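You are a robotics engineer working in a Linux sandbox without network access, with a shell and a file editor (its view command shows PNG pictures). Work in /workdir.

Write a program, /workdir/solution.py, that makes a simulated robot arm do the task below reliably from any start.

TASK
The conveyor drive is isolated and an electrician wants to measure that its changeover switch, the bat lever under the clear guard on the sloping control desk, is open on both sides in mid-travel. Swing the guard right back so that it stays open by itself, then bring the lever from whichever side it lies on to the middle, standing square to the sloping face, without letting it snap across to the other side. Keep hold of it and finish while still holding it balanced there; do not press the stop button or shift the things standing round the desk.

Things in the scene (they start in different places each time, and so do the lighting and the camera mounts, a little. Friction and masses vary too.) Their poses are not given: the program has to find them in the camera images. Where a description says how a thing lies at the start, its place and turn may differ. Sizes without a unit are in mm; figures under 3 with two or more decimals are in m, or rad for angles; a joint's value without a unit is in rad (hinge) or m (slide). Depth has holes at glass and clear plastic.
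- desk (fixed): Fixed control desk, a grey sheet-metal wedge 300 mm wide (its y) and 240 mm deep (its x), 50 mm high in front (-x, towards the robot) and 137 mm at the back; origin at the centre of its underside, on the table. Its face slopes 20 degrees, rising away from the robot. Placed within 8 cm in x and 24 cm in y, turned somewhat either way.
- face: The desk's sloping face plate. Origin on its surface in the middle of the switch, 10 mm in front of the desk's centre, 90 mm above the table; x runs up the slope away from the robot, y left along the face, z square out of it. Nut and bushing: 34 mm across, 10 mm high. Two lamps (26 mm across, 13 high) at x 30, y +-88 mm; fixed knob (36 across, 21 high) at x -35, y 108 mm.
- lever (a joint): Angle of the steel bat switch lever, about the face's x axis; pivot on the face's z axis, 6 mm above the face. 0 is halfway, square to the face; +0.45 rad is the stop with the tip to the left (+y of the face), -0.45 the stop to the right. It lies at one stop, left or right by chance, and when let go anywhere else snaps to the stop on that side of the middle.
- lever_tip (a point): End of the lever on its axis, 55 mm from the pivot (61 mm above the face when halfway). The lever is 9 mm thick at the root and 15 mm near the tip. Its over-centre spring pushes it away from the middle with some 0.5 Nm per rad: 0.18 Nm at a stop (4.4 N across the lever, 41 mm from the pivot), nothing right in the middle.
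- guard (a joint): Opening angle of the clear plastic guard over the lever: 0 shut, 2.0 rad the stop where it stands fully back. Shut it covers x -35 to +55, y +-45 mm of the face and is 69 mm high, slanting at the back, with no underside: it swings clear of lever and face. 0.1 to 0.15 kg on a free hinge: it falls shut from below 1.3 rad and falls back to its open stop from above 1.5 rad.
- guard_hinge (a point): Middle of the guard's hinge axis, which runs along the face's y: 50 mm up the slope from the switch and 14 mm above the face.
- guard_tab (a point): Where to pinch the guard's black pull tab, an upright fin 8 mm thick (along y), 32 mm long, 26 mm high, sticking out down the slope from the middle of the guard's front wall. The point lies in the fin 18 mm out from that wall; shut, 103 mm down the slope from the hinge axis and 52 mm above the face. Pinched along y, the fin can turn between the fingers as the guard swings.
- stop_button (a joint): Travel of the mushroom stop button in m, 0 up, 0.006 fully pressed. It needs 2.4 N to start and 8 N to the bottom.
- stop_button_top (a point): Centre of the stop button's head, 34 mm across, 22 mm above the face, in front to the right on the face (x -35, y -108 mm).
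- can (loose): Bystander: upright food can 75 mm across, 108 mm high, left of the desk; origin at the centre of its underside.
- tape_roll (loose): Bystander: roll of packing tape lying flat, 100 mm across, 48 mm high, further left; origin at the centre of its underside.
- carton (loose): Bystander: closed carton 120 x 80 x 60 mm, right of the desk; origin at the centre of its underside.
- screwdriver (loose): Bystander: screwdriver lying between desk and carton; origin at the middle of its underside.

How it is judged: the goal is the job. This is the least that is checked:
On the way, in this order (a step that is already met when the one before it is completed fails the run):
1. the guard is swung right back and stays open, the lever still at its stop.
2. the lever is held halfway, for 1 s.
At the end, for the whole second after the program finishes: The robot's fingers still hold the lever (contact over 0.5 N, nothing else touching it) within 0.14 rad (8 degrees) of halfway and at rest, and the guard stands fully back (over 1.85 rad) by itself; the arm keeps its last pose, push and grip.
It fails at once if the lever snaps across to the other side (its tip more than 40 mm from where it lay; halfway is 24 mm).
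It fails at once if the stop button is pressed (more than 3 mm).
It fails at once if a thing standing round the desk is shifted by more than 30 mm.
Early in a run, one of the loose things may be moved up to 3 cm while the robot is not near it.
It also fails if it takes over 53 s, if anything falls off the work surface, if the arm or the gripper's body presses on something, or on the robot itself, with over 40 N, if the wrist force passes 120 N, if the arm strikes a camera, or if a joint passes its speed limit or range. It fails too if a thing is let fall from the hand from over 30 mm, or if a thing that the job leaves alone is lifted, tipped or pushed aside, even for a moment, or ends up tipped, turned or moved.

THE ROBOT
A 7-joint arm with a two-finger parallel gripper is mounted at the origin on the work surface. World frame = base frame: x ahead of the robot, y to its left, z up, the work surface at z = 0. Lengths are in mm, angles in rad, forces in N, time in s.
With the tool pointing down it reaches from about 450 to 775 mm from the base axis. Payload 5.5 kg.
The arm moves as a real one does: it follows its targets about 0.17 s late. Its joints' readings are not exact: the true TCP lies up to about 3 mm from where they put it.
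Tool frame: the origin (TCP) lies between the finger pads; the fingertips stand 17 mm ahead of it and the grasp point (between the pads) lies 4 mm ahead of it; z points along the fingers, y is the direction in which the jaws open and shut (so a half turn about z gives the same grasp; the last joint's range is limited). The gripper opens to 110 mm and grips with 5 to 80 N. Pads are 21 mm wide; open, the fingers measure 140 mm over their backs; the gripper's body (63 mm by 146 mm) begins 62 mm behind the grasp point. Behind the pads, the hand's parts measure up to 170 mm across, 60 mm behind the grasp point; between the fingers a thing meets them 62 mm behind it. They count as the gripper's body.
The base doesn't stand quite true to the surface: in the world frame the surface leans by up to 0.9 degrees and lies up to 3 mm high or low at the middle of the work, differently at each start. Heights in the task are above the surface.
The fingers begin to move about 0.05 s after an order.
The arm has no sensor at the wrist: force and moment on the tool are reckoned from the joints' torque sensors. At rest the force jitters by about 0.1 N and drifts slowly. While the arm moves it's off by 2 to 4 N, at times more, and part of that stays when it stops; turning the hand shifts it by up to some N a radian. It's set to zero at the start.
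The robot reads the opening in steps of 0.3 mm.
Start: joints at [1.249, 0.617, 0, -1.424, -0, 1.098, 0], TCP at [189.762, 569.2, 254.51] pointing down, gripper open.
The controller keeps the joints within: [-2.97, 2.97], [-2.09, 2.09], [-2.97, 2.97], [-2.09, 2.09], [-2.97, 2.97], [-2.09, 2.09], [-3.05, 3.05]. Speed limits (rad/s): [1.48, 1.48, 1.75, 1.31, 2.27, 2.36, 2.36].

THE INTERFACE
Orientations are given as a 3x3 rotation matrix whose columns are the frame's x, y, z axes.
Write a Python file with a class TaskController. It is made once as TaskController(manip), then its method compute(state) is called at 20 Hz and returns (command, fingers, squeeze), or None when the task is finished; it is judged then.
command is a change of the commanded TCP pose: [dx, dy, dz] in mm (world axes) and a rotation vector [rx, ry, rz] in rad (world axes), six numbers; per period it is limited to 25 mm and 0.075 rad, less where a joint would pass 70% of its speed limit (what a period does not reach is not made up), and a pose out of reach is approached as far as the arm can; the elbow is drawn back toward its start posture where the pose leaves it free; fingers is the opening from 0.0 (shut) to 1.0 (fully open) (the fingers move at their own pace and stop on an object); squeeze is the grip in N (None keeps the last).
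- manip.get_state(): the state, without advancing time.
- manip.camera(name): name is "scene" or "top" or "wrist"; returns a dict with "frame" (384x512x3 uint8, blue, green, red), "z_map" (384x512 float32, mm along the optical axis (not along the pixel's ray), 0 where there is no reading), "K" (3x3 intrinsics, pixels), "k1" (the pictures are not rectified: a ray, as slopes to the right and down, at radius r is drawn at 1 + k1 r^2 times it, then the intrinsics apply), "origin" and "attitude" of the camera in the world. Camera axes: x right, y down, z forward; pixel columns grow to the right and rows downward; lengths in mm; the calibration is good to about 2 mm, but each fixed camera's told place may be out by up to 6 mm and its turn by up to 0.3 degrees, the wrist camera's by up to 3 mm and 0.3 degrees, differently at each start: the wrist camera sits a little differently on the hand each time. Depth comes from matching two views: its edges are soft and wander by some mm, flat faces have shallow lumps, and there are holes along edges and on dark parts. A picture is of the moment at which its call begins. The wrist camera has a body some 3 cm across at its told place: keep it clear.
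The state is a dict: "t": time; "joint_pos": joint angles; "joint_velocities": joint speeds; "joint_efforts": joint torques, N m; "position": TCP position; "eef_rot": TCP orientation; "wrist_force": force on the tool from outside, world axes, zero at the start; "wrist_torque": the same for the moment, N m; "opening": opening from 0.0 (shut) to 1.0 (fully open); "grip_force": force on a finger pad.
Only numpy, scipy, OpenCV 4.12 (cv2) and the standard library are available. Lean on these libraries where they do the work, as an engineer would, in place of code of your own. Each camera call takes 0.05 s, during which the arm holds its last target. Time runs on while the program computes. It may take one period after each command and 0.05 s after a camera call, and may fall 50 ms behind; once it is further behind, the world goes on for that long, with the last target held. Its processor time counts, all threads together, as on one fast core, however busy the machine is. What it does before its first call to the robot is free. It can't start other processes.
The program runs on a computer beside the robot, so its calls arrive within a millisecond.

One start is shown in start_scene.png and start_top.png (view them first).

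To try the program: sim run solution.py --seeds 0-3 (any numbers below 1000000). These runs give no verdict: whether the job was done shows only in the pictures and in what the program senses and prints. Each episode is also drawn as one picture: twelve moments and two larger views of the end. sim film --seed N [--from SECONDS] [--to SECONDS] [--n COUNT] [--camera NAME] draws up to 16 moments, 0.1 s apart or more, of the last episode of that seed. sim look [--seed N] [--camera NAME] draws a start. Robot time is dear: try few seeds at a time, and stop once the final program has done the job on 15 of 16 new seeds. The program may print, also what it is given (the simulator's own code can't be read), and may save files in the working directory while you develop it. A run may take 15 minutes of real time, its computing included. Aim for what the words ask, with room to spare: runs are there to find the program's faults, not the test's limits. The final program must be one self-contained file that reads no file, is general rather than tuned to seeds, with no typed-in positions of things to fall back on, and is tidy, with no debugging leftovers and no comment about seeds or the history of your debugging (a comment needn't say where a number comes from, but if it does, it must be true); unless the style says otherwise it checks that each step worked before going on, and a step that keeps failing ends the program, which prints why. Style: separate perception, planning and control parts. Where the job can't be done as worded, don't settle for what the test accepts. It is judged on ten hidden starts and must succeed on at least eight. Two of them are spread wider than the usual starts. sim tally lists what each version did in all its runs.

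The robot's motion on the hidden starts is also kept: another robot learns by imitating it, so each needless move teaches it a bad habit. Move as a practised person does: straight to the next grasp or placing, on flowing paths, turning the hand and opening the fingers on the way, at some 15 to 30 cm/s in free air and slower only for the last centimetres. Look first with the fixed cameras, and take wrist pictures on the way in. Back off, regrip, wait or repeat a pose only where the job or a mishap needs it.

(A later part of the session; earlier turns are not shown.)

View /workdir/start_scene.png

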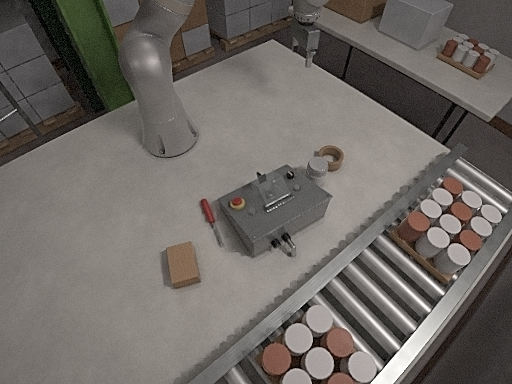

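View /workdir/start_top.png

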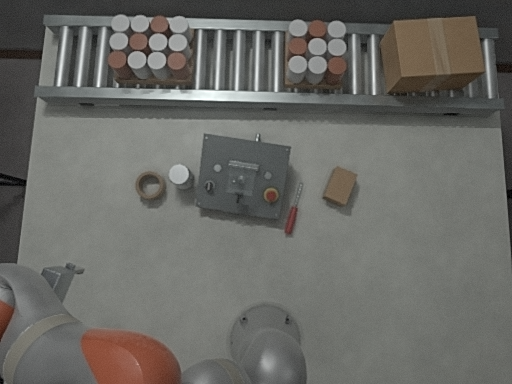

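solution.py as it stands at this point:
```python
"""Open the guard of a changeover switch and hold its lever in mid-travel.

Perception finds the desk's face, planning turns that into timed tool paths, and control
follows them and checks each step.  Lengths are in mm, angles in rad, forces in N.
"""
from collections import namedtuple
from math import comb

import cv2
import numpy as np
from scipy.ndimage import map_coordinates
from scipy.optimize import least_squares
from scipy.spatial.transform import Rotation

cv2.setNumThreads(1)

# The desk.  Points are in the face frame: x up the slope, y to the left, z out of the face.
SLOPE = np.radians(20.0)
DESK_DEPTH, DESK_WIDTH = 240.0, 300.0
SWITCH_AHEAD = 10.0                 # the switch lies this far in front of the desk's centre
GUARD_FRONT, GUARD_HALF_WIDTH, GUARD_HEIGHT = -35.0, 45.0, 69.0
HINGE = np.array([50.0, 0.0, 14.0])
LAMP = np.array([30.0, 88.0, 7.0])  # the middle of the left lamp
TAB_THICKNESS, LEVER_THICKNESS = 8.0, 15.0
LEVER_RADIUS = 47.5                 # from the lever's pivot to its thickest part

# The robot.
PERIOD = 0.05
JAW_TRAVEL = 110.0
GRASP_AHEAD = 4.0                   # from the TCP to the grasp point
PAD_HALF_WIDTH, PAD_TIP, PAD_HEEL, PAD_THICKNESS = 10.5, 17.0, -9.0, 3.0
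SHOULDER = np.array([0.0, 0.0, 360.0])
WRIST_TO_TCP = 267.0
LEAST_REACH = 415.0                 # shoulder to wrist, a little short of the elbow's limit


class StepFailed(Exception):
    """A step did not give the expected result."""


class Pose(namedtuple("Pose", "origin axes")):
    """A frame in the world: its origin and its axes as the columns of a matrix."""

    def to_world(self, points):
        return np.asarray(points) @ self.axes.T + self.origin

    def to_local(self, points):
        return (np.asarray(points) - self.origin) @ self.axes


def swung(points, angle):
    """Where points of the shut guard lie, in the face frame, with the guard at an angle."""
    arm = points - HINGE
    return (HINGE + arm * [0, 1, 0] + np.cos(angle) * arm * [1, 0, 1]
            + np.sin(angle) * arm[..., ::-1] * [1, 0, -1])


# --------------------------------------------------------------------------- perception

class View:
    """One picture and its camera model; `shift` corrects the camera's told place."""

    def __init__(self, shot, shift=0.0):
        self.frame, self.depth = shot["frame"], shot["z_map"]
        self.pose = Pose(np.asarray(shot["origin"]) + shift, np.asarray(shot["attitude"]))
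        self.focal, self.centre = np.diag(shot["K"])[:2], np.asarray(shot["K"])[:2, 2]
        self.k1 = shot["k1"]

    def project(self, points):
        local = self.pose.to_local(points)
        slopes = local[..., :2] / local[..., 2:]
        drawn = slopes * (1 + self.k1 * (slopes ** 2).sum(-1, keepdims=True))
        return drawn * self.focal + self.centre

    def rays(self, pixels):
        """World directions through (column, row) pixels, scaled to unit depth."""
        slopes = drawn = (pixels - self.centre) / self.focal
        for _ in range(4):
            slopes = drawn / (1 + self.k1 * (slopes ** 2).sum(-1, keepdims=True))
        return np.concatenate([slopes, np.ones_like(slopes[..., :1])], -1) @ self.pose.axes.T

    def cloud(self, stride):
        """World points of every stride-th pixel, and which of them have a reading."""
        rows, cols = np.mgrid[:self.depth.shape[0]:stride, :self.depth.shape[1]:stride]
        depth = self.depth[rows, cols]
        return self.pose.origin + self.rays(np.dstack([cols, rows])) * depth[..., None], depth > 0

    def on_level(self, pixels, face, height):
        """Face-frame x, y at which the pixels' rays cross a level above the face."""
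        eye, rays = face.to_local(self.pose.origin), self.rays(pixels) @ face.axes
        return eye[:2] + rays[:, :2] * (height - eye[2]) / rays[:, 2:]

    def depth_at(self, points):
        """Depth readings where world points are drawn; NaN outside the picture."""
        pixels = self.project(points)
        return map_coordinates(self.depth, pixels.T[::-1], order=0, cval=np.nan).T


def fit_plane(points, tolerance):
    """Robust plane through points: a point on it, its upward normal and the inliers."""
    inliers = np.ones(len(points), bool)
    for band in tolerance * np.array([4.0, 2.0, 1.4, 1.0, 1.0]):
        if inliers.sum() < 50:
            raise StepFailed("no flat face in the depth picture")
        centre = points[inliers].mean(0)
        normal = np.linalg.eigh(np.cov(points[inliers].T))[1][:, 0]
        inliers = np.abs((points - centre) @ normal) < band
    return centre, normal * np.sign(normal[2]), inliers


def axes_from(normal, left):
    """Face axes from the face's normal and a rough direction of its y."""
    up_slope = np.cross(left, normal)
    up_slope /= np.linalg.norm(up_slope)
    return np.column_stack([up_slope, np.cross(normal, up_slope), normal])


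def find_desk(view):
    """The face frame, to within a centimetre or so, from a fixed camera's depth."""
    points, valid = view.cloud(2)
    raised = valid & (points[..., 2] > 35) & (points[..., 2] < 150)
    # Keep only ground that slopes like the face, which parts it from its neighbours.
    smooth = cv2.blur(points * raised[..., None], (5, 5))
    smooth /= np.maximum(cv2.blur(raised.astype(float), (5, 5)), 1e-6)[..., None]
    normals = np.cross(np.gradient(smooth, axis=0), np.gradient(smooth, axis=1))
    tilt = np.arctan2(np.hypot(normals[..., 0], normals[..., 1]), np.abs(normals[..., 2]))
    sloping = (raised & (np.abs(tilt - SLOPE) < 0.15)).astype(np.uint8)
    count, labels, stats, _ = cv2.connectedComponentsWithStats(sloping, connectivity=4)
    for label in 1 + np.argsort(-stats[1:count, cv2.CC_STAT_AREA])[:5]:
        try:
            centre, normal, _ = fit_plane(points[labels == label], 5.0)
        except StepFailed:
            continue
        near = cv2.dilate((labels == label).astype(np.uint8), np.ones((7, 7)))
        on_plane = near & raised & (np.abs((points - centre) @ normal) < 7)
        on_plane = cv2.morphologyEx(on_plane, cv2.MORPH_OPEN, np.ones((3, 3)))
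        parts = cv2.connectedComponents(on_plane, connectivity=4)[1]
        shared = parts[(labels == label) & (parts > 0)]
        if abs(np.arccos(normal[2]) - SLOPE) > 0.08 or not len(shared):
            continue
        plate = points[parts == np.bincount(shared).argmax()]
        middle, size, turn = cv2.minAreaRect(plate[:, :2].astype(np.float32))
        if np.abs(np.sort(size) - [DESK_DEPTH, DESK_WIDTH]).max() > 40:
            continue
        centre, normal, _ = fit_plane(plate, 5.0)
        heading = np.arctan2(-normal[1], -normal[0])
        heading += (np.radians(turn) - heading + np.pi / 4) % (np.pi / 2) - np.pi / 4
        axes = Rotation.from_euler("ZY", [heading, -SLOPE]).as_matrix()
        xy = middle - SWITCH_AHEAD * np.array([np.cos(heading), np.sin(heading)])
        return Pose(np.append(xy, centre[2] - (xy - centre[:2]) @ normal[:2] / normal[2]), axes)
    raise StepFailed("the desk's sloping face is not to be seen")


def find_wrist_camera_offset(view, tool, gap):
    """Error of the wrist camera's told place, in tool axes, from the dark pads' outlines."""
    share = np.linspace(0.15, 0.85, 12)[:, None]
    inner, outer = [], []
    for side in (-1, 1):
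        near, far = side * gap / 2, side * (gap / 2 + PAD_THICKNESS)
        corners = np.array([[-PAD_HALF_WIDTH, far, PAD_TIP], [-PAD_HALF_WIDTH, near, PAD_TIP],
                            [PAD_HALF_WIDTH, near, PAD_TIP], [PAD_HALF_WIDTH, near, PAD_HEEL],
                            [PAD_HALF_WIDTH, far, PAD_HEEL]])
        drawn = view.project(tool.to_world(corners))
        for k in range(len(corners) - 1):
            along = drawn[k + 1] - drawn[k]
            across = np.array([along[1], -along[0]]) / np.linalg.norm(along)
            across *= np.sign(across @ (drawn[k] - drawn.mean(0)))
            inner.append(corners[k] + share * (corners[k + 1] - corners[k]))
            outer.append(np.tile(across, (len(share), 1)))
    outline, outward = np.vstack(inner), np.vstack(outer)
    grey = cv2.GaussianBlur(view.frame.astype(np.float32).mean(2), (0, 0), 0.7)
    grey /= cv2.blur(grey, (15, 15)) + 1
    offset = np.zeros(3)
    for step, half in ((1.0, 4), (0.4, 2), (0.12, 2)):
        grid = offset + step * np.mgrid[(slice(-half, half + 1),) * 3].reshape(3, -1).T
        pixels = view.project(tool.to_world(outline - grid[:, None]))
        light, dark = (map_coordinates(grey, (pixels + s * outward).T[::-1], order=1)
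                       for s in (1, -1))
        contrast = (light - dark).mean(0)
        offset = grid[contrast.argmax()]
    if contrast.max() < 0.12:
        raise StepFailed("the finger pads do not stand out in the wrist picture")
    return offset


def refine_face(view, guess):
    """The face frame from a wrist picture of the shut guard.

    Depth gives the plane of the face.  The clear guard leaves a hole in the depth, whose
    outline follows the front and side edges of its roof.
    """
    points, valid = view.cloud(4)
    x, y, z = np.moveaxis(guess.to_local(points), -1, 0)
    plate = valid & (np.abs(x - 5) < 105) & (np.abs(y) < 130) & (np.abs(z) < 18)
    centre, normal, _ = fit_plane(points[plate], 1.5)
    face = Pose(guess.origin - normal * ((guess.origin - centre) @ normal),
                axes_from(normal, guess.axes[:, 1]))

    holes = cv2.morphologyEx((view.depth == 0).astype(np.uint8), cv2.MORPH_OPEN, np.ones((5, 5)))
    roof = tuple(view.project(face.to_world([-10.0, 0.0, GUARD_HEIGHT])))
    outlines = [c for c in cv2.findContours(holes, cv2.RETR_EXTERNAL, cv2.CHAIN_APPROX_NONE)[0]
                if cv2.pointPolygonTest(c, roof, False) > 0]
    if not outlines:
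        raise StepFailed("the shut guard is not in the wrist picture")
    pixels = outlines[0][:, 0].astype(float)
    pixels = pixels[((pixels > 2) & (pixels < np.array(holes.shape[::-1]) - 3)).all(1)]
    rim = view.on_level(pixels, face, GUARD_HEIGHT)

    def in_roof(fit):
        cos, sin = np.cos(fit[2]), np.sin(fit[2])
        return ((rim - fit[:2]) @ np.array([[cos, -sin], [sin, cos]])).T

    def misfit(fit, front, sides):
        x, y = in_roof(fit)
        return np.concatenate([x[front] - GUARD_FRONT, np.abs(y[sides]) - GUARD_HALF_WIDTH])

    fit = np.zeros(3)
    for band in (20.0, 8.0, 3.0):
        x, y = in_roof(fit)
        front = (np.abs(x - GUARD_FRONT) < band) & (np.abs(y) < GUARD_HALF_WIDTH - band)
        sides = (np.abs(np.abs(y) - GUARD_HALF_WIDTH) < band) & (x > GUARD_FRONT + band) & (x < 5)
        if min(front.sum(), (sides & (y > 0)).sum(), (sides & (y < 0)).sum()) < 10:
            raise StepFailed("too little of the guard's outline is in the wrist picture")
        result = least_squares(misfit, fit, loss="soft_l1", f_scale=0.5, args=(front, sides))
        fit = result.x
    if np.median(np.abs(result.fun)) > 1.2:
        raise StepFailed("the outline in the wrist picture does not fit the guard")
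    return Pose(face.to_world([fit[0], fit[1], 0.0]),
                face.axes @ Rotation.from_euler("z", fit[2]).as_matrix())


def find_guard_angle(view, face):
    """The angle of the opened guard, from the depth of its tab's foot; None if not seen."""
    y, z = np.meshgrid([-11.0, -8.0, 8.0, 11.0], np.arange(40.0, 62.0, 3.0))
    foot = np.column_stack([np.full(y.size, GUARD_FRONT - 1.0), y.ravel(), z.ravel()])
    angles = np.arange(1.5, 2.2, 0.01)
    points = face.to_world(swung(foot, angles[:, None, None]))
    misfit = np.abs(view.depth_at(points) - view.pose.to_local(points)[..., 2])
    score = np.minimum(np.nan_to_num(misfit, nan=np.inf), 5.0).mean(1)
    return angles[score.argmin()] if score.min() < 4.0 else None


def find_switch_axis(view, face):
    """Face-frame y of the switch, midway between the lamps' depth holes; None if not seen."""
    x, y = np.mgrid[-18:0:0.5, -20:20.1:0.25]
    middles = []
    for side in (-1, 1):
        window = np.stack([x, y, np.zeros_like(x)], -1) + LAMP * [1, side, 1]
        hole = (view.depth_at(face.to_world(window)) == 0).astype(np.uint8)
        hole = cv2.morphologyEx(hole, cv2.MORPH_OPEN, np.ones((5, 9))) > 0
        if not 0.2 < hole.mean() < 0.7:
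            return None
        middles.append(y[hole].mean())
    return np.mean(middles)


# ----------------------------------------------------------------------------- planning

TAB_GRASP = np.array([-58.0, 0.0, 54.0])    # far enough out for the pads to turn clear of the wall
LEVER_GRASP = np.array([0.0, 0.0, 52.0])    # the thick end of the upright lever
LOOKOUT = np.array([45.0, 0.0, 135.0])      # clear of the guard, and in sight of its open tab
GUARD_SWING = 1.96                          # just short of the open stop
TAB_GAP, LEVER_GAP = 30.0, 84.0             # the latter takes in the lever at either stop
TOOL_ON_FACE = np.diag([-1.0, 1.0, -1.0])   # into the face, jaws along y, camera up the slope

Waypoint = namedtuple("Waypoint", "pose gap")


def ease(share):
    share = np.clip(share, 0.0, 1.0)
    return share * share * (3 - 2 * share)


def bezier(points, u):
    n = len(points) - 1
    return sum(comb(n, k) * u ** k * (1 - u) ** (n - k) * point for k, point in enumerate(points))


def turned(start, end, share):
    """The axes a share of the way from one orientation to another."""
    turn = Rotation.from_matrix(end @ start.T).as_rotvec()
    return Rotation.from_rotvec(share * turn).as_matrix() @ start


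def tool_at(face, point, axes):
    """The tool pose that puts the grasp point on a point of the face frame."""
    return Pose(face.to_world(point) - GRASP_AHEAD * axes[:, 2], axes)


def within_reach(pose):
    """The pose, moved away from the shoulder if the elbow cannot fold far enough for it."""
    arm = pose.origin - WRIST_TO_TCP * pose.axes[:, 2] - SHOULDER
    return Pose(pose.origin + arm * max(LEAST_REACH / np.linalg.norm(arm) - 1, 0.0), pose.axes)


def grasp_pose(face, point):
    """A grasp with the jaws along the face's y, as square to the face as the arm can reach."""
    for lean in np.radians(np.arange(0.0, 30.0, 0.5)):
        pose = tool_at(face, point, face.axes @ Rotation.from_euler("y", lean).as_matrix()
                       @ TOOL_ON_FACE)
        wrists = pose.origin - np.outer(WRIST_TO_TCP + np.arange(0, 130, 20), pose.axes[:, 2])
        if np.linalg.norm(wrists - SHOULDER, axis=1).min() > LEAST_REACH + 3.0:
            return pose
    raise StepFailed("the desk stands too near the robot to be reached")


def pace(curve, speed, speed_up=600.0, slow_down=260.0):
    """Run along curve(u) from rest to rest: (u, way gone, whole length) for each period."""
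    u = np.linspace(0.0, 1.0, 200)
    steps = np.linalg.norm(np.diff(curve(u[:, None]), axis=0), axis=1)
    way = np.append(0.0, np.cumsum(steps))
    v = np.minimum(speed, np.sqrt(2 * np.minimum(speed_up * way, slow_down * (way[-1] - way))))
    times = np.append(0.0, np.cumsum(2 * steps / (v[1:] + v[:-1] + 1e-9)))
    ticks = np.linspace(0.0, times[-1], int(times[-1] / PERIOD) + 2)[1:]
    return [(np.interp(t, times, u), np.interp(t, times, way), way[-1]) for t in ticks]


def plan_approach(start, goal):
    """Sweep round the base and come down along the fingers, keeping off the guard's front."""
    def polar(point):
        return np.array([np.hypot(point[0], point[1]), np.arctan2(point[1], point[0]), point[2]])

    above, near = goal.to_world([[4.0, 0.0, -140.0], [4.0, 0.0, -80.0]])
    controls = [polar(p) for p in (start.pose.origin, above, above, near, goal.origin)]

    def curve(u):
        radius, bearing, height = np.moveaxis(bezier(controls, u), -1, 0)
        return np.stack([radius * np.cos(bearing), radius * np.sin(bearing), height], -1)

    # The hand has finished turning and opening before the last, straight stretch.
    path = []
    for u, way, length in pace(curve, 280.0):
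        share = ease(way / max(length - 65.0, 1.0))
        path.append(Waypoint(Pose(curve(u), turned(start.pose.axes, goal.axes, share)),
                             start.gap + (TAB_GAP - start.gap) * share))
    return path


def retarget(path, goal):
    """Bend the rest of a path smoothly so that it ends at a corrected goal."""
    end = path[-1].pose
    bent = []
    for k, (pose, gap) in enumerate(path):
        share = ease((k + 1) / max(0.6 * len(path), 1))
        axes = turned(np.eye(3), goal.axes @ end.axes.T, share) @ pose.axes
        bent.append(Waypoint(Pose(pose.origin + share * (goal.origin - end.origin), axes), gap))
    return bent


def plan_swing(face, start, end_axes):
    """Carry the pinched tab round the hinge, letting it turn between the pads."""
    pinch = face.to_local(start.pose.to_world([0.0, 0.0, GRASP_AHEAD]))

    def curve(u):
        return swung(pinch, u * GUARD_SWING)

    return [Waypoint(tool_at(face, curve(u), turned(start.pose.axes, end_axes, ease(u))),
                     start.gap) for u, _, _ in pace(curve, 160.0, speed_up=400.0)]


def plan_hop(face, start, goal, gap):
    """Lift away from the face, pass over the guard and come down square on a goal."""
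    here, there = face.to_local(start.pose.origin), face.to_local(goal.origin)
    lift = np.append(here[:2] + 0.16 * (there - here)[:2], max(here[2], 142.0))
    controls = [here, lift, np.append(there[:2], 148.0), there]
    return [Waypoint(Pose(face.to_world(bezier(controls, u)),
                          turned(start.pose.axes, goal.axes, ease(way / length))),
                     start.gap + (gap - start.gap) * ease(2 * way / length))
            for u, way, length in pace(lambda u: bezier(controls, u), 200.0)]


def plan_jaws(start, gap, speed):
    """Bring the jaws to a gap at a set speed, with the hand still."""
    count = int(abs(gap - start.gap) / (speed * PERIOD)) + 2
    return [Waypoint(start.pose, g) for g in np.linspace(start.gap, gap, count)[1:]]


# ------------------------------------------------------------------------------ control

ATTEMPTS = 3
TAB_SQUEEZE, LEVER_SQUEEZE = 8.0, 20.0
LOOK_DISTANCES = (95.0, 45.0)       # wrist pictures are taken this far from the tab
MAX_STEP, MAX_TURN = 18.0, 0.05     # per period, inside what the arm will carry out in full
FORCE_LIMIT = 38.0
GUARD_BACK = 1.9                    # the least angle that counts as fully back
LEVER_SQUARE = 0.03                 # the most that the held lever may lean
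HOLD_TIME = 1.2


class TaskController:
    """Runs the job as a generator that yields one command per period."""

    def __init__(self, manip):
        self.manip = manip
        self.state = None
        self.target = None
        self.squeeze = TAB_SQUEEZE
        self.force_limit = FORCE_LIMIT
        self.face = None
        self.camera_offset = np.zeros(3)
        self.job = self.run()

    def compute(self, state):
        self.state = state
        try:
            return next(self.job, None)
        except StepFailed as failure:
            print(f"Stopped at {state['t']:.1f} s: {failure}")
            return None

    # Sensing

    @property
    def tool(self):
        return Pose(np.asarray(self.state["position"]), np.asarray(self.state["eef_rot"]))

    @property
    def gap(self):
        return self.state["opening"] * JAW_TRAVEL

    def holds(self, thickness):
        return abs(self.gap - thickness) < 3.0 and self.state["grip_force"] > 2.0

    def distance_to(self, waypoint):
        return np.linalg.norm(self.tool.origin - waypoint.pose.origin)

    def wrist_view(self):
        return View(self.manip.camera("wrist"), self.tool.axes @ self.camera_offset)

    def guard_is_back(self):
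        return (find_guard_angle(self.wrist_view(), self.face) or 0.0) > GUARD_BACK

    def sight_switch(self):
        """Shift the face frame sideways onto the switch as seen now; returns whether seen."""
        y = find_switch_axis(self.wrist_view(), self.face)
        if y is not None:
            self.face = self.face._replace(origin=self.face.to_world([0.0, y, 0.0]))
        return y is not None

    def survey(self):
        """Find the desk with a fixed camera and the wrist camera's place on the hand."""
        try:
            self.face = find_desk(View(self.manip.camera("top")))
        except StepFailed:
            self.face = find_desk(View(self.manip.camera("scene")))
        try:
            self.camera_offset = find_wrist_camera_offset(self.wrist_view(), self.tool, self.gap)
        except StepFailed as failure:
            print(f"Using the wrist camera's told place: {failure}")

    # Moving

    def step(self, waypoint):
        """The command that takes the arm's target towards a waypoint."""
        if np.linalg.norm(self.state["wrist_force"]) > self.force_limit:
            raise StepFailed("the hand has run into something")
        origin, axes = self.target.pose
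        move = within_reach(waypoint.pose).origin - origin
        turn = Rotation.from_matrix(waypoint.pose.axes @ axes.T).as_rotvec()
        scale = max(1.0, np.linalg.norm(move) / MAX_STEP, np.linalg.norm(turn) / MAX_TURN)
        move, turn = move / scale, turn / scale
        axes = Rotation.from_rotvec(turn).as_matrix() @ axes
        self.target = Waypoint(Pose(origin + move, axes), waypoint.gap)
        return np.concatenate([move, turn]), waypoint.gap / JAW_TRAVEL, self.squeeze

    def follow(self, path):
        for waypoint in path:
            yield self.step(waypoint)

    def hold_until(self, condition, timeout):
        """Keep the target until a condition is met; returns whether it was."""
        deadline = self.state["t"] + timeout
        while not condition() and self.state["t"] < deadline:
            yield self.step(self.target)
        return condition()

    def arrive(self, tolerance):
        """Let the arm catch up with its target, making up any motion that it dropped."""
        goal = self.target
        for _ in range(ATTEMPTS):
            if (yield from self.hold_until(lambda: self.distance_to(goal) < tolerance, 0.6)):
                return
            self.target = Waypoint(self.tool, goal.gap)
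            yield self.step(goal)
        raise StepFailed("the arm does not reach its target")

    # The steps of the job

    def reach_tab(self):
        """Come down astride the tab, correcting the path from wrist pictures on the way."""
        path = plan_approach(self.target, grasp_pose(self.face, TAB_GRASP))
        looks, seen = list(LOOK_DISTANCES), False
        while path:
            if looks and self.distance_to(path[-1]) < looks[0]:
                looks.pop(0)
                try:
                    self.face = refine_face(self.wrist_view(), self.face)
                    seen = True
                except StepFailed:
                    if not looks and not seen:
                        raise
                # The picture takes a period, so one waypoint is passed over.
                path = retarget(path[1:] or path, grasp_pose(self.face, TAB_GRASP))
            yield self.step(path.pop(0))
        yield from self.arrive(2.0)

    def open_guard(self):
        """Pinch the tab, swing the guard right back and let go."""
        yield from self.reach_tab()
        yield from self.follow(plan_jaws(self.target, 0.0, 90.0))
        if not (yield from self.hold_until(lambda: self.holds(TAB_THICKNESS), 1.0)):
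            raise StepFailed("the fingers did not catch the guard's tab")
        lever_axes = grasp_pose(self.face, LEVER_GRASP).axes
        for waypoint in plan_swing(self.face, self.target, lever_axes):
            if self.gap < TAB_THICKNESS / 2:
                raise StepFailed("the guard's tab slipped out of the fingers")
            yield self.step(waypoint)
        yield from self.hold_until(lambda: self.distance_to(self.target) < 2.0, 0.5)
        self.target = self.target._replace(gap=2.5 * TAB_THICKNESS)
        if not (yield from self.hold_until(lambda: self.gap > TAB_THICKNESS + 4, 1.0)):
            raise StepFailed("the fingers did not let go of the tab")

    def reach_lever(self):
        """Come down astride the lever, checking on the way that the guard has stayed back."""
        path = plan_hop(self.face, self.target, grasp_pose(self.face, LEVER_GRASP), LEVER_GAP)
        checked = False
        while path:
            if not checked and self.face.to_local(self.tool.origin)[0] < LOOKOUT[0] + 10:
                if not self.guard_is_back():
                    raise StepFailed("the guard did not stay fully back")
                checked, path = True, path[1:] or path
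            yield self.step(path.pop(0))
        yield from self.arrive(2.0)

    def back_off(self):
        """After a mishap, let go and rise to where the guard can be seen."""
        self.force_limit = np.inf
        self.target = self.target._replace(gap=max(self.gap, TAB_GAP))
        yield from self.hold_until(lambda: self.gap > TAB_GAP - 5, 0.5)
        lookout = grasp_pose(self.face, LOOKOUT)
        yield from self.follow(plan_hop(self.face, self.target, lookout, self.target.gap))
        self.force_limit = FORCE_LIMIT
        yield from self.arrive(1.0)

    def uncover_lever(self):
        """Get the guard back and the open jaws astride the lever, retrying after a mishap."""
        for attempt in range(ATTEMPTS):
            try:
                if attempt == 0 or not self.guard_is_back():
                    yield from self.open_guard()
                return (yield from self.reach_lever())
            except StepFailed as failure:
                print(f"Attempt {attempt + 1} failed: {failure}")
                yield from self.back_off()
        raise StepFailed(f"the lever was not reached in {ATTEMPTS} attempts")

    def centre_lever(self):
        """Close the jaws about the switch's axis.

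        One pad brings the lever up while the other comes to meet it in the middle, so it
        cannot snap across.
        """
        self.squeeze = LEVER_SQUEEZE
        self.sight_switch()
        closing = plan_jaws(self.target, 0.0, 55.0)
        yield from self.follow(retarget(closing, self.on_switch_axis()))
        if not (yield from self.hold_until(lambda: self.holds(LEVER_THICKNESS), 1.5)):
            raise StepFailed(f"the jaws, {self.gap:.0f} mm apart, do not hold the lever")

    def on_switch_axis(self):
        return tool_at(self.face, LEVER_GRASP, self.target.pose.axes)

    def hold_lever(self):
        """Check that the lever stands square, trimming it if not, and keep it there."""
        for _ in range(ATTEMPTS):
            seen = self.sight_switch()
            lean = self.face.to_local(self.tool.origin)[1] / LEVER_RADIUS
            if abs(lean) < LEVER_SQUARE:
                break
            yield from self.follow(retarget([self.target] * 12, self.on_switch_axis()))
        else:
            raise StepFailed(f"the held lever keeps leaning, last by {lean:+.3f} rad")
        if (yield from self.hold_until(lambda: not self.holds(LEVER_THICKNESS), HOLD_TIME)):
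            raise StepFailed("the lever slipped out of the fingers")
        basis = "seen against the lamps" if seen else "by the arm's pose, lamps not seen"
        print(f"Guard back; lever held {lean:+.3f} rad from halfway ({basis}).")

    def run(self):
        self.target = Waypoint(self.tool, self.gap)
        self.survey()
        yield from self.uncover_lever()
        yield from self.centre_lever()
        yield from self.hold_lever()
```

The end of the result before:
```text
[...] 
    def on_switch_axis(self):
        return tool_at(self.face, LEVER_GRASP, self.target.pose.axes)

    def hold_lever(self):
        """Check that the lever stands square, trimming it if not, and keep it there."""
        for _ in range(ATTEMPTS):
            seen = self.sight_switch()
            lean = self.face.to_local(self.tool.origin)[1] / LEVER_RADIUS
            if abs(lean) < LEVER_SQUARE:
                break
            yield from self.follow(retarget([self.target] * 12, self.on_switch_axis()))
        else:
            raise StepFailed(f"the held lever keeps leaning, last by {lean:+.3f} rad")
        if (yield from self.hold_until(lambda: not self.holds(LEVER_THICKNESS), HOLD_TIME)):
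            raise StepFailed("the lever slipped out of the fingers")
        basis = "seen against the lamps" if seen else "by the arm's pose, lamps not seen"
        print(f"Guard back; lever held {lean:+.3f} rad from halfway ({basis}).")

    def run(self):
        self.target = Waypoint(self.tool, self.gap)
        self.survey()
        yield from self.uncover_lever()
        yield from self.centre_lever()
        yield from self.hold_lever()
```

```bash
cd /workdir; python3 - <<'E'
s=open('solution.py').read()
s=s.replace("a point on it, its upward normal and the inliers.","a point on it and its upward normal.").replace("np.sign(normal[2]), inliers","np.sign(normal[2])").replace("centre, normal, _ = fit_plane","centre, normal = fit_plane")
s=s.replace("inner, outer = [], []","edges, normals = [], []").replace("inner.append","edges.append").replace("outer.append","normals.append").replace("np.vstack(inner), np.vstack(outer)","np.vstack(edges), np.vstack(normals)")
s=s.replace("Keep only ground that slopes","Keep only what slopes")
open('solution.py','w').write(s)
E
sim run solution.py --seeds 100-107
```

```text
seed 100: ran (11.55 s)
  peaks (forces smoothed over 0.04 s; joint_speed as a share of its limit): {'wrist_N': 11.85, 'joint_speed': 0.43}
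  printed:
    Guard back; lever held +0.003 rad from halfway (seen against the lamps).
seed 101: ran (11.9 s)
  peaks (forces smoothed over 0.04 s; joint_speed as a share of its limit): {'wrist_N': 10.53, 'joint_speed': 0.4}
  printed:
    Guard back; lever held +0.002 rad from halfway (seen against the lamps).
seed 102: ran (11.9 s)
  peaks (forces smoothed over 0.04 s; joint_speed as a share of its limit): {'wrist_N': 12.88, 'joint_speed': 0.42}
  printed:
    Guard back; lever held +0.002 rad from halfway (seen against the lamps).
seed 103: ran (12.4 s)
  peaks (forces smoothed over 0.04 s; joint_speed as a share of its limit): {'wrist_N': 14.16, 'joint_speed': 0.42}
  printed:
    Guard back; lever held +0.001 rad from halfway (seen against the lamps).
seed 104: ran (11.85 s)
  peaks (forces smoothed over 0.04 s; joint_speed as a share of its limit): {'wrist_N': 13.18, 'joint_speed': 0.43}
  printed:
    Guard back; lever held +0.004 rad from halfway (seen against the lamps).
seed 105: ran (11.65 s)
  peaks (forces smoothed over 0.04 s; joint_speed as a share of its limit): {'wrist_N': 13.95, 'joint_speed': 0.46}
  printed:
    Guard back; lever held +0.002 rad from halfway (seen against the lamps).
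seed 106: ran (12.15 s)
  peaks (forces smoothed over 0.04 s; joint_speed as a share of its limit): {'wrist_N': 11.99, 'joint_speed': 0.45}
  printed:
    Guard back; lever held +0.001 rad from halfway (seen against the lamps).
seed 107: ran (12.35 s)
  peaks (forces smoothed over 0.04 s; joint_speed as a share of its limit): {'wrist_N': 12.55, 'joint_speed': 0.51}
  printed:
    Guard back; lever held -0.001 rad from halfway (seen against the lamps).
seed 100 drawn, picture: /workdir/pics/film_27_100.png
seed 101 drawn, picture: /workdir/pics/film_27_101.png
seed 102 drawn, picture: /workdir/pics/film_27_102.png
seed 103 drawn, picture: /workdir/pics/film_27_103.png
seed 104 drawn, picture: /workdir/pics/film_27_104.png
seed 105 drawn, picture: /workdir/pics/film_27_105.png
seed 106 drawn, picture: /workdir/pics/film_27_106.png
seed 107 drawn, picture: /workdir/pics/film_27_107.png
8 run
```

```bash
cd /workdir; sim run solution.py --seeds 108-115 | grep -v drawn; python3 - <<'E'
import cv2,glob,numpy as np
T=[]
for s in range(100,116):
    im=cv2.imread(glob.glob(f'pics/film_*_{s}.png')[0])[675:]
    T.append(np.hstack([cv2.resize(im[:,:600],(320,240),interpolation=cv2.INTER_AREA),im[110:350,140:460+0][:, :0],im[100:340,720:1080]]))
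cv2.imwrite('a.png',np.vstack([np.hstack(T[i:i+3]+[np.zeros_like(T[0])]*(3-len(T[i:i+3]))) for i in range(0,16,3)]))
E
sim film --seed 107 --from 3 --to 10.5 --n 16 --camera wrist; sim tally solution.py
```

View /workdir/a.png

```text
seed 108: ran (11.45 s)
  peaks (forces smoothed over 0.04 s; joint_speed as a share of its limit): {'wrist_N': 10.51, 'joint_speed': 0.42}
  printed:
    Guard back; lever held +0.002 rad from halfway (seen against the lamps).
seed 109: ran (12.05 s)
  peaks (forces smoothed over 0.04 s; joint_speed as a share of its limit): {'wrist_N': 13.1, 'joint_speed': 0.43}
  printed:
    Guard back; lever held +0.003 rad from halfway (seen against the lamps).
seed 110: ran (11.8 s)
  peaks (forces smoothed over 0.04 s; joint_speed as a share of its limit): {'wrist_N': 12.49, 'joint_speed': 0.45}
  printed:
    Guard back; lever held +0.002 rad from halfway (seen against the lamps).
seed 111: ran (11.85 s)
  peaks (forces smoothed over 0.04 s; joint_speed as a share of its limit): {'wrist_N': 14.47, 'joint_speed': 0.43}
  printed:
    Guard back; lever held +0.004 rad from halfway (seen against the lamps).
seed 112: ran (11.7 s)
  peaks (forces smoothed over 0.04 s; joint_speed as a share of its limit): {'wrist_N': 11.05, 'joint_speed': 0.39}
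  printed:
    Guard back; lever held +0.002 rad from halfway (seen against the lamps).
seed 113: ran (12.4 s)
  peaks (forces smoothed over 0.04 s; joint_speed as a share of its limit): {'wrist_N': 14.79, 'joint_speed': 0.45}
  printed:
    Guard back; lever held +0.002 rad from halfway (seen against the lamps).
seed 114: ran (12.5 s)
  peaks (forces smoothed over 0.04 s; joint_speed as a share of its limit): {'wrist_N': 11.88, 'joint_speed': 0.43}
  printed:
    Guard back; lever held +0.002 rad from halfway (seen against the lamps).
seed 115: ran (11.4 s)
  peaks (forces smoothed over 0.04 s; joint_speed as a share of its limit): {'wrist_N': 14.94, 'joint_speed': 0.42}
  printed:
    Guard back; lever held +0.004 rad from halfway (seen against the lamps).
8 run
picture: /workdir/pics/part_0_107.png
version 1, grab.py: 6 runs, on seeds 0-5; peak wrist force 0 N, highest fall 0 mm, largest shift of a thing to be left alone 0 mm
version 2, explore.py: 3 runs, on seeds 0-2; peak wrist force 4 N, highest fall 0 mm, largest shift of a thing to be left alone 0 mm
version 3, dbg.py: 2 runs, on seeds 0-1; peak wrist force 13 N, highest fall 0 mm, largest shift of a thing to be left alone 0 mm
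version 4, dbg.py: 4 runs, on seeds 2-5; peak wrist force 15 N, highest fall 0 mm, largest shift of a thing to be left alone 0 mm
version 5, t_lean.py: 1 runs, on seeds 3; peak wrist force 11 N, highest fall 0 mm, largest shift of a thing to be left alone 0 mm
version 6, t_early.py: 1 runs, on seeds 4; peak wrist force 30 N, highest fall 0 mm, largest shift of a thing to be left alone 0 mm
version 7, t_late.py: 1 runs, on seeds 5; peak wrist force 14 N, highest fall 0 mm, largest shift of a thing to be left alone 0 mm
version 8, t_early.py: 1 runs, on seeds 4; peak wrist force 13 N, highest fall 0 mm, largest shift of a thing to be left alone 0 mm
version 9, solution.py as it stands: 16 runs, on seeds 100-115; peak wrist force 15 N, highest fall 0 mm, largest shift of a thing to be left alone 0 mm
```

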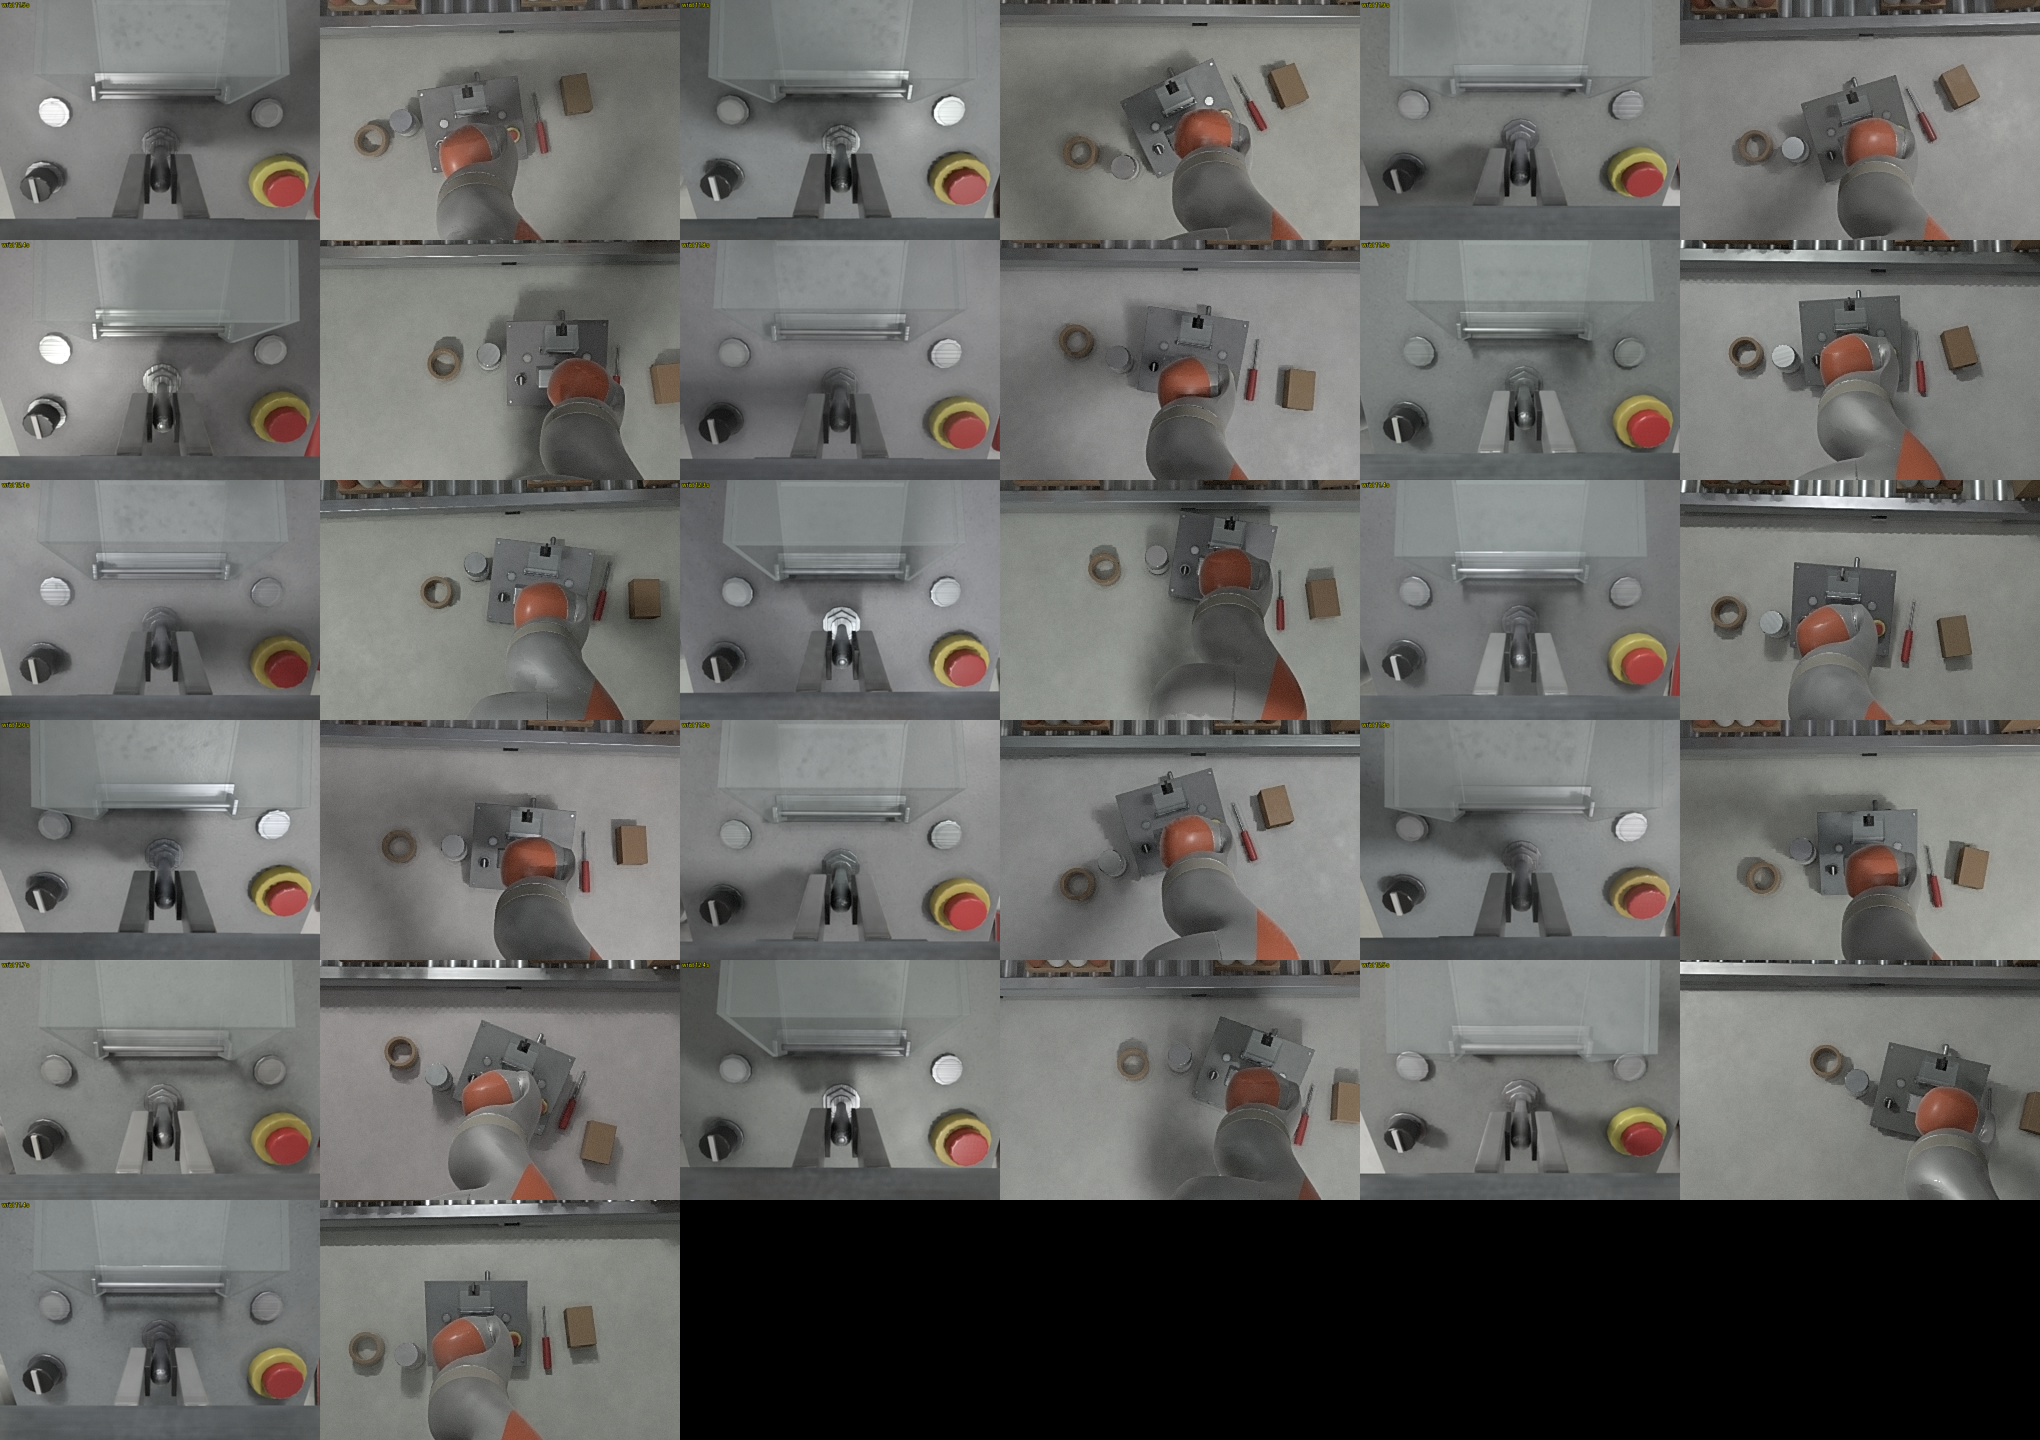

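View /workdir/pics/part_0_107.png

```bash
cd /workdir; mkdir -p dev; mv d old a.png b.png r?.txt inj.txt $(ls *.py | grep -v '^solution.py$') dev/; rm -rf __pycache__; ls
```

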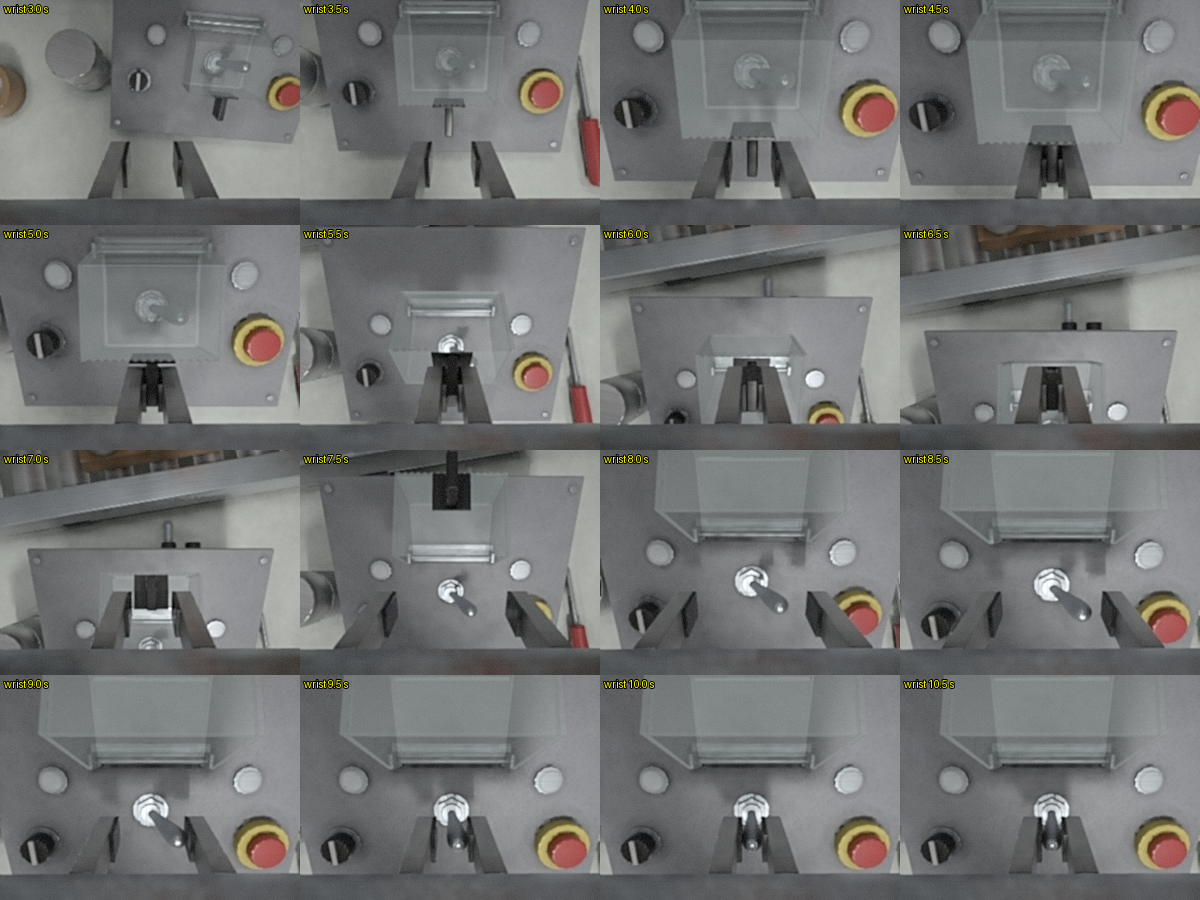

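```text
dev
pics
solution.py
start_scene.png
start_top.png
```

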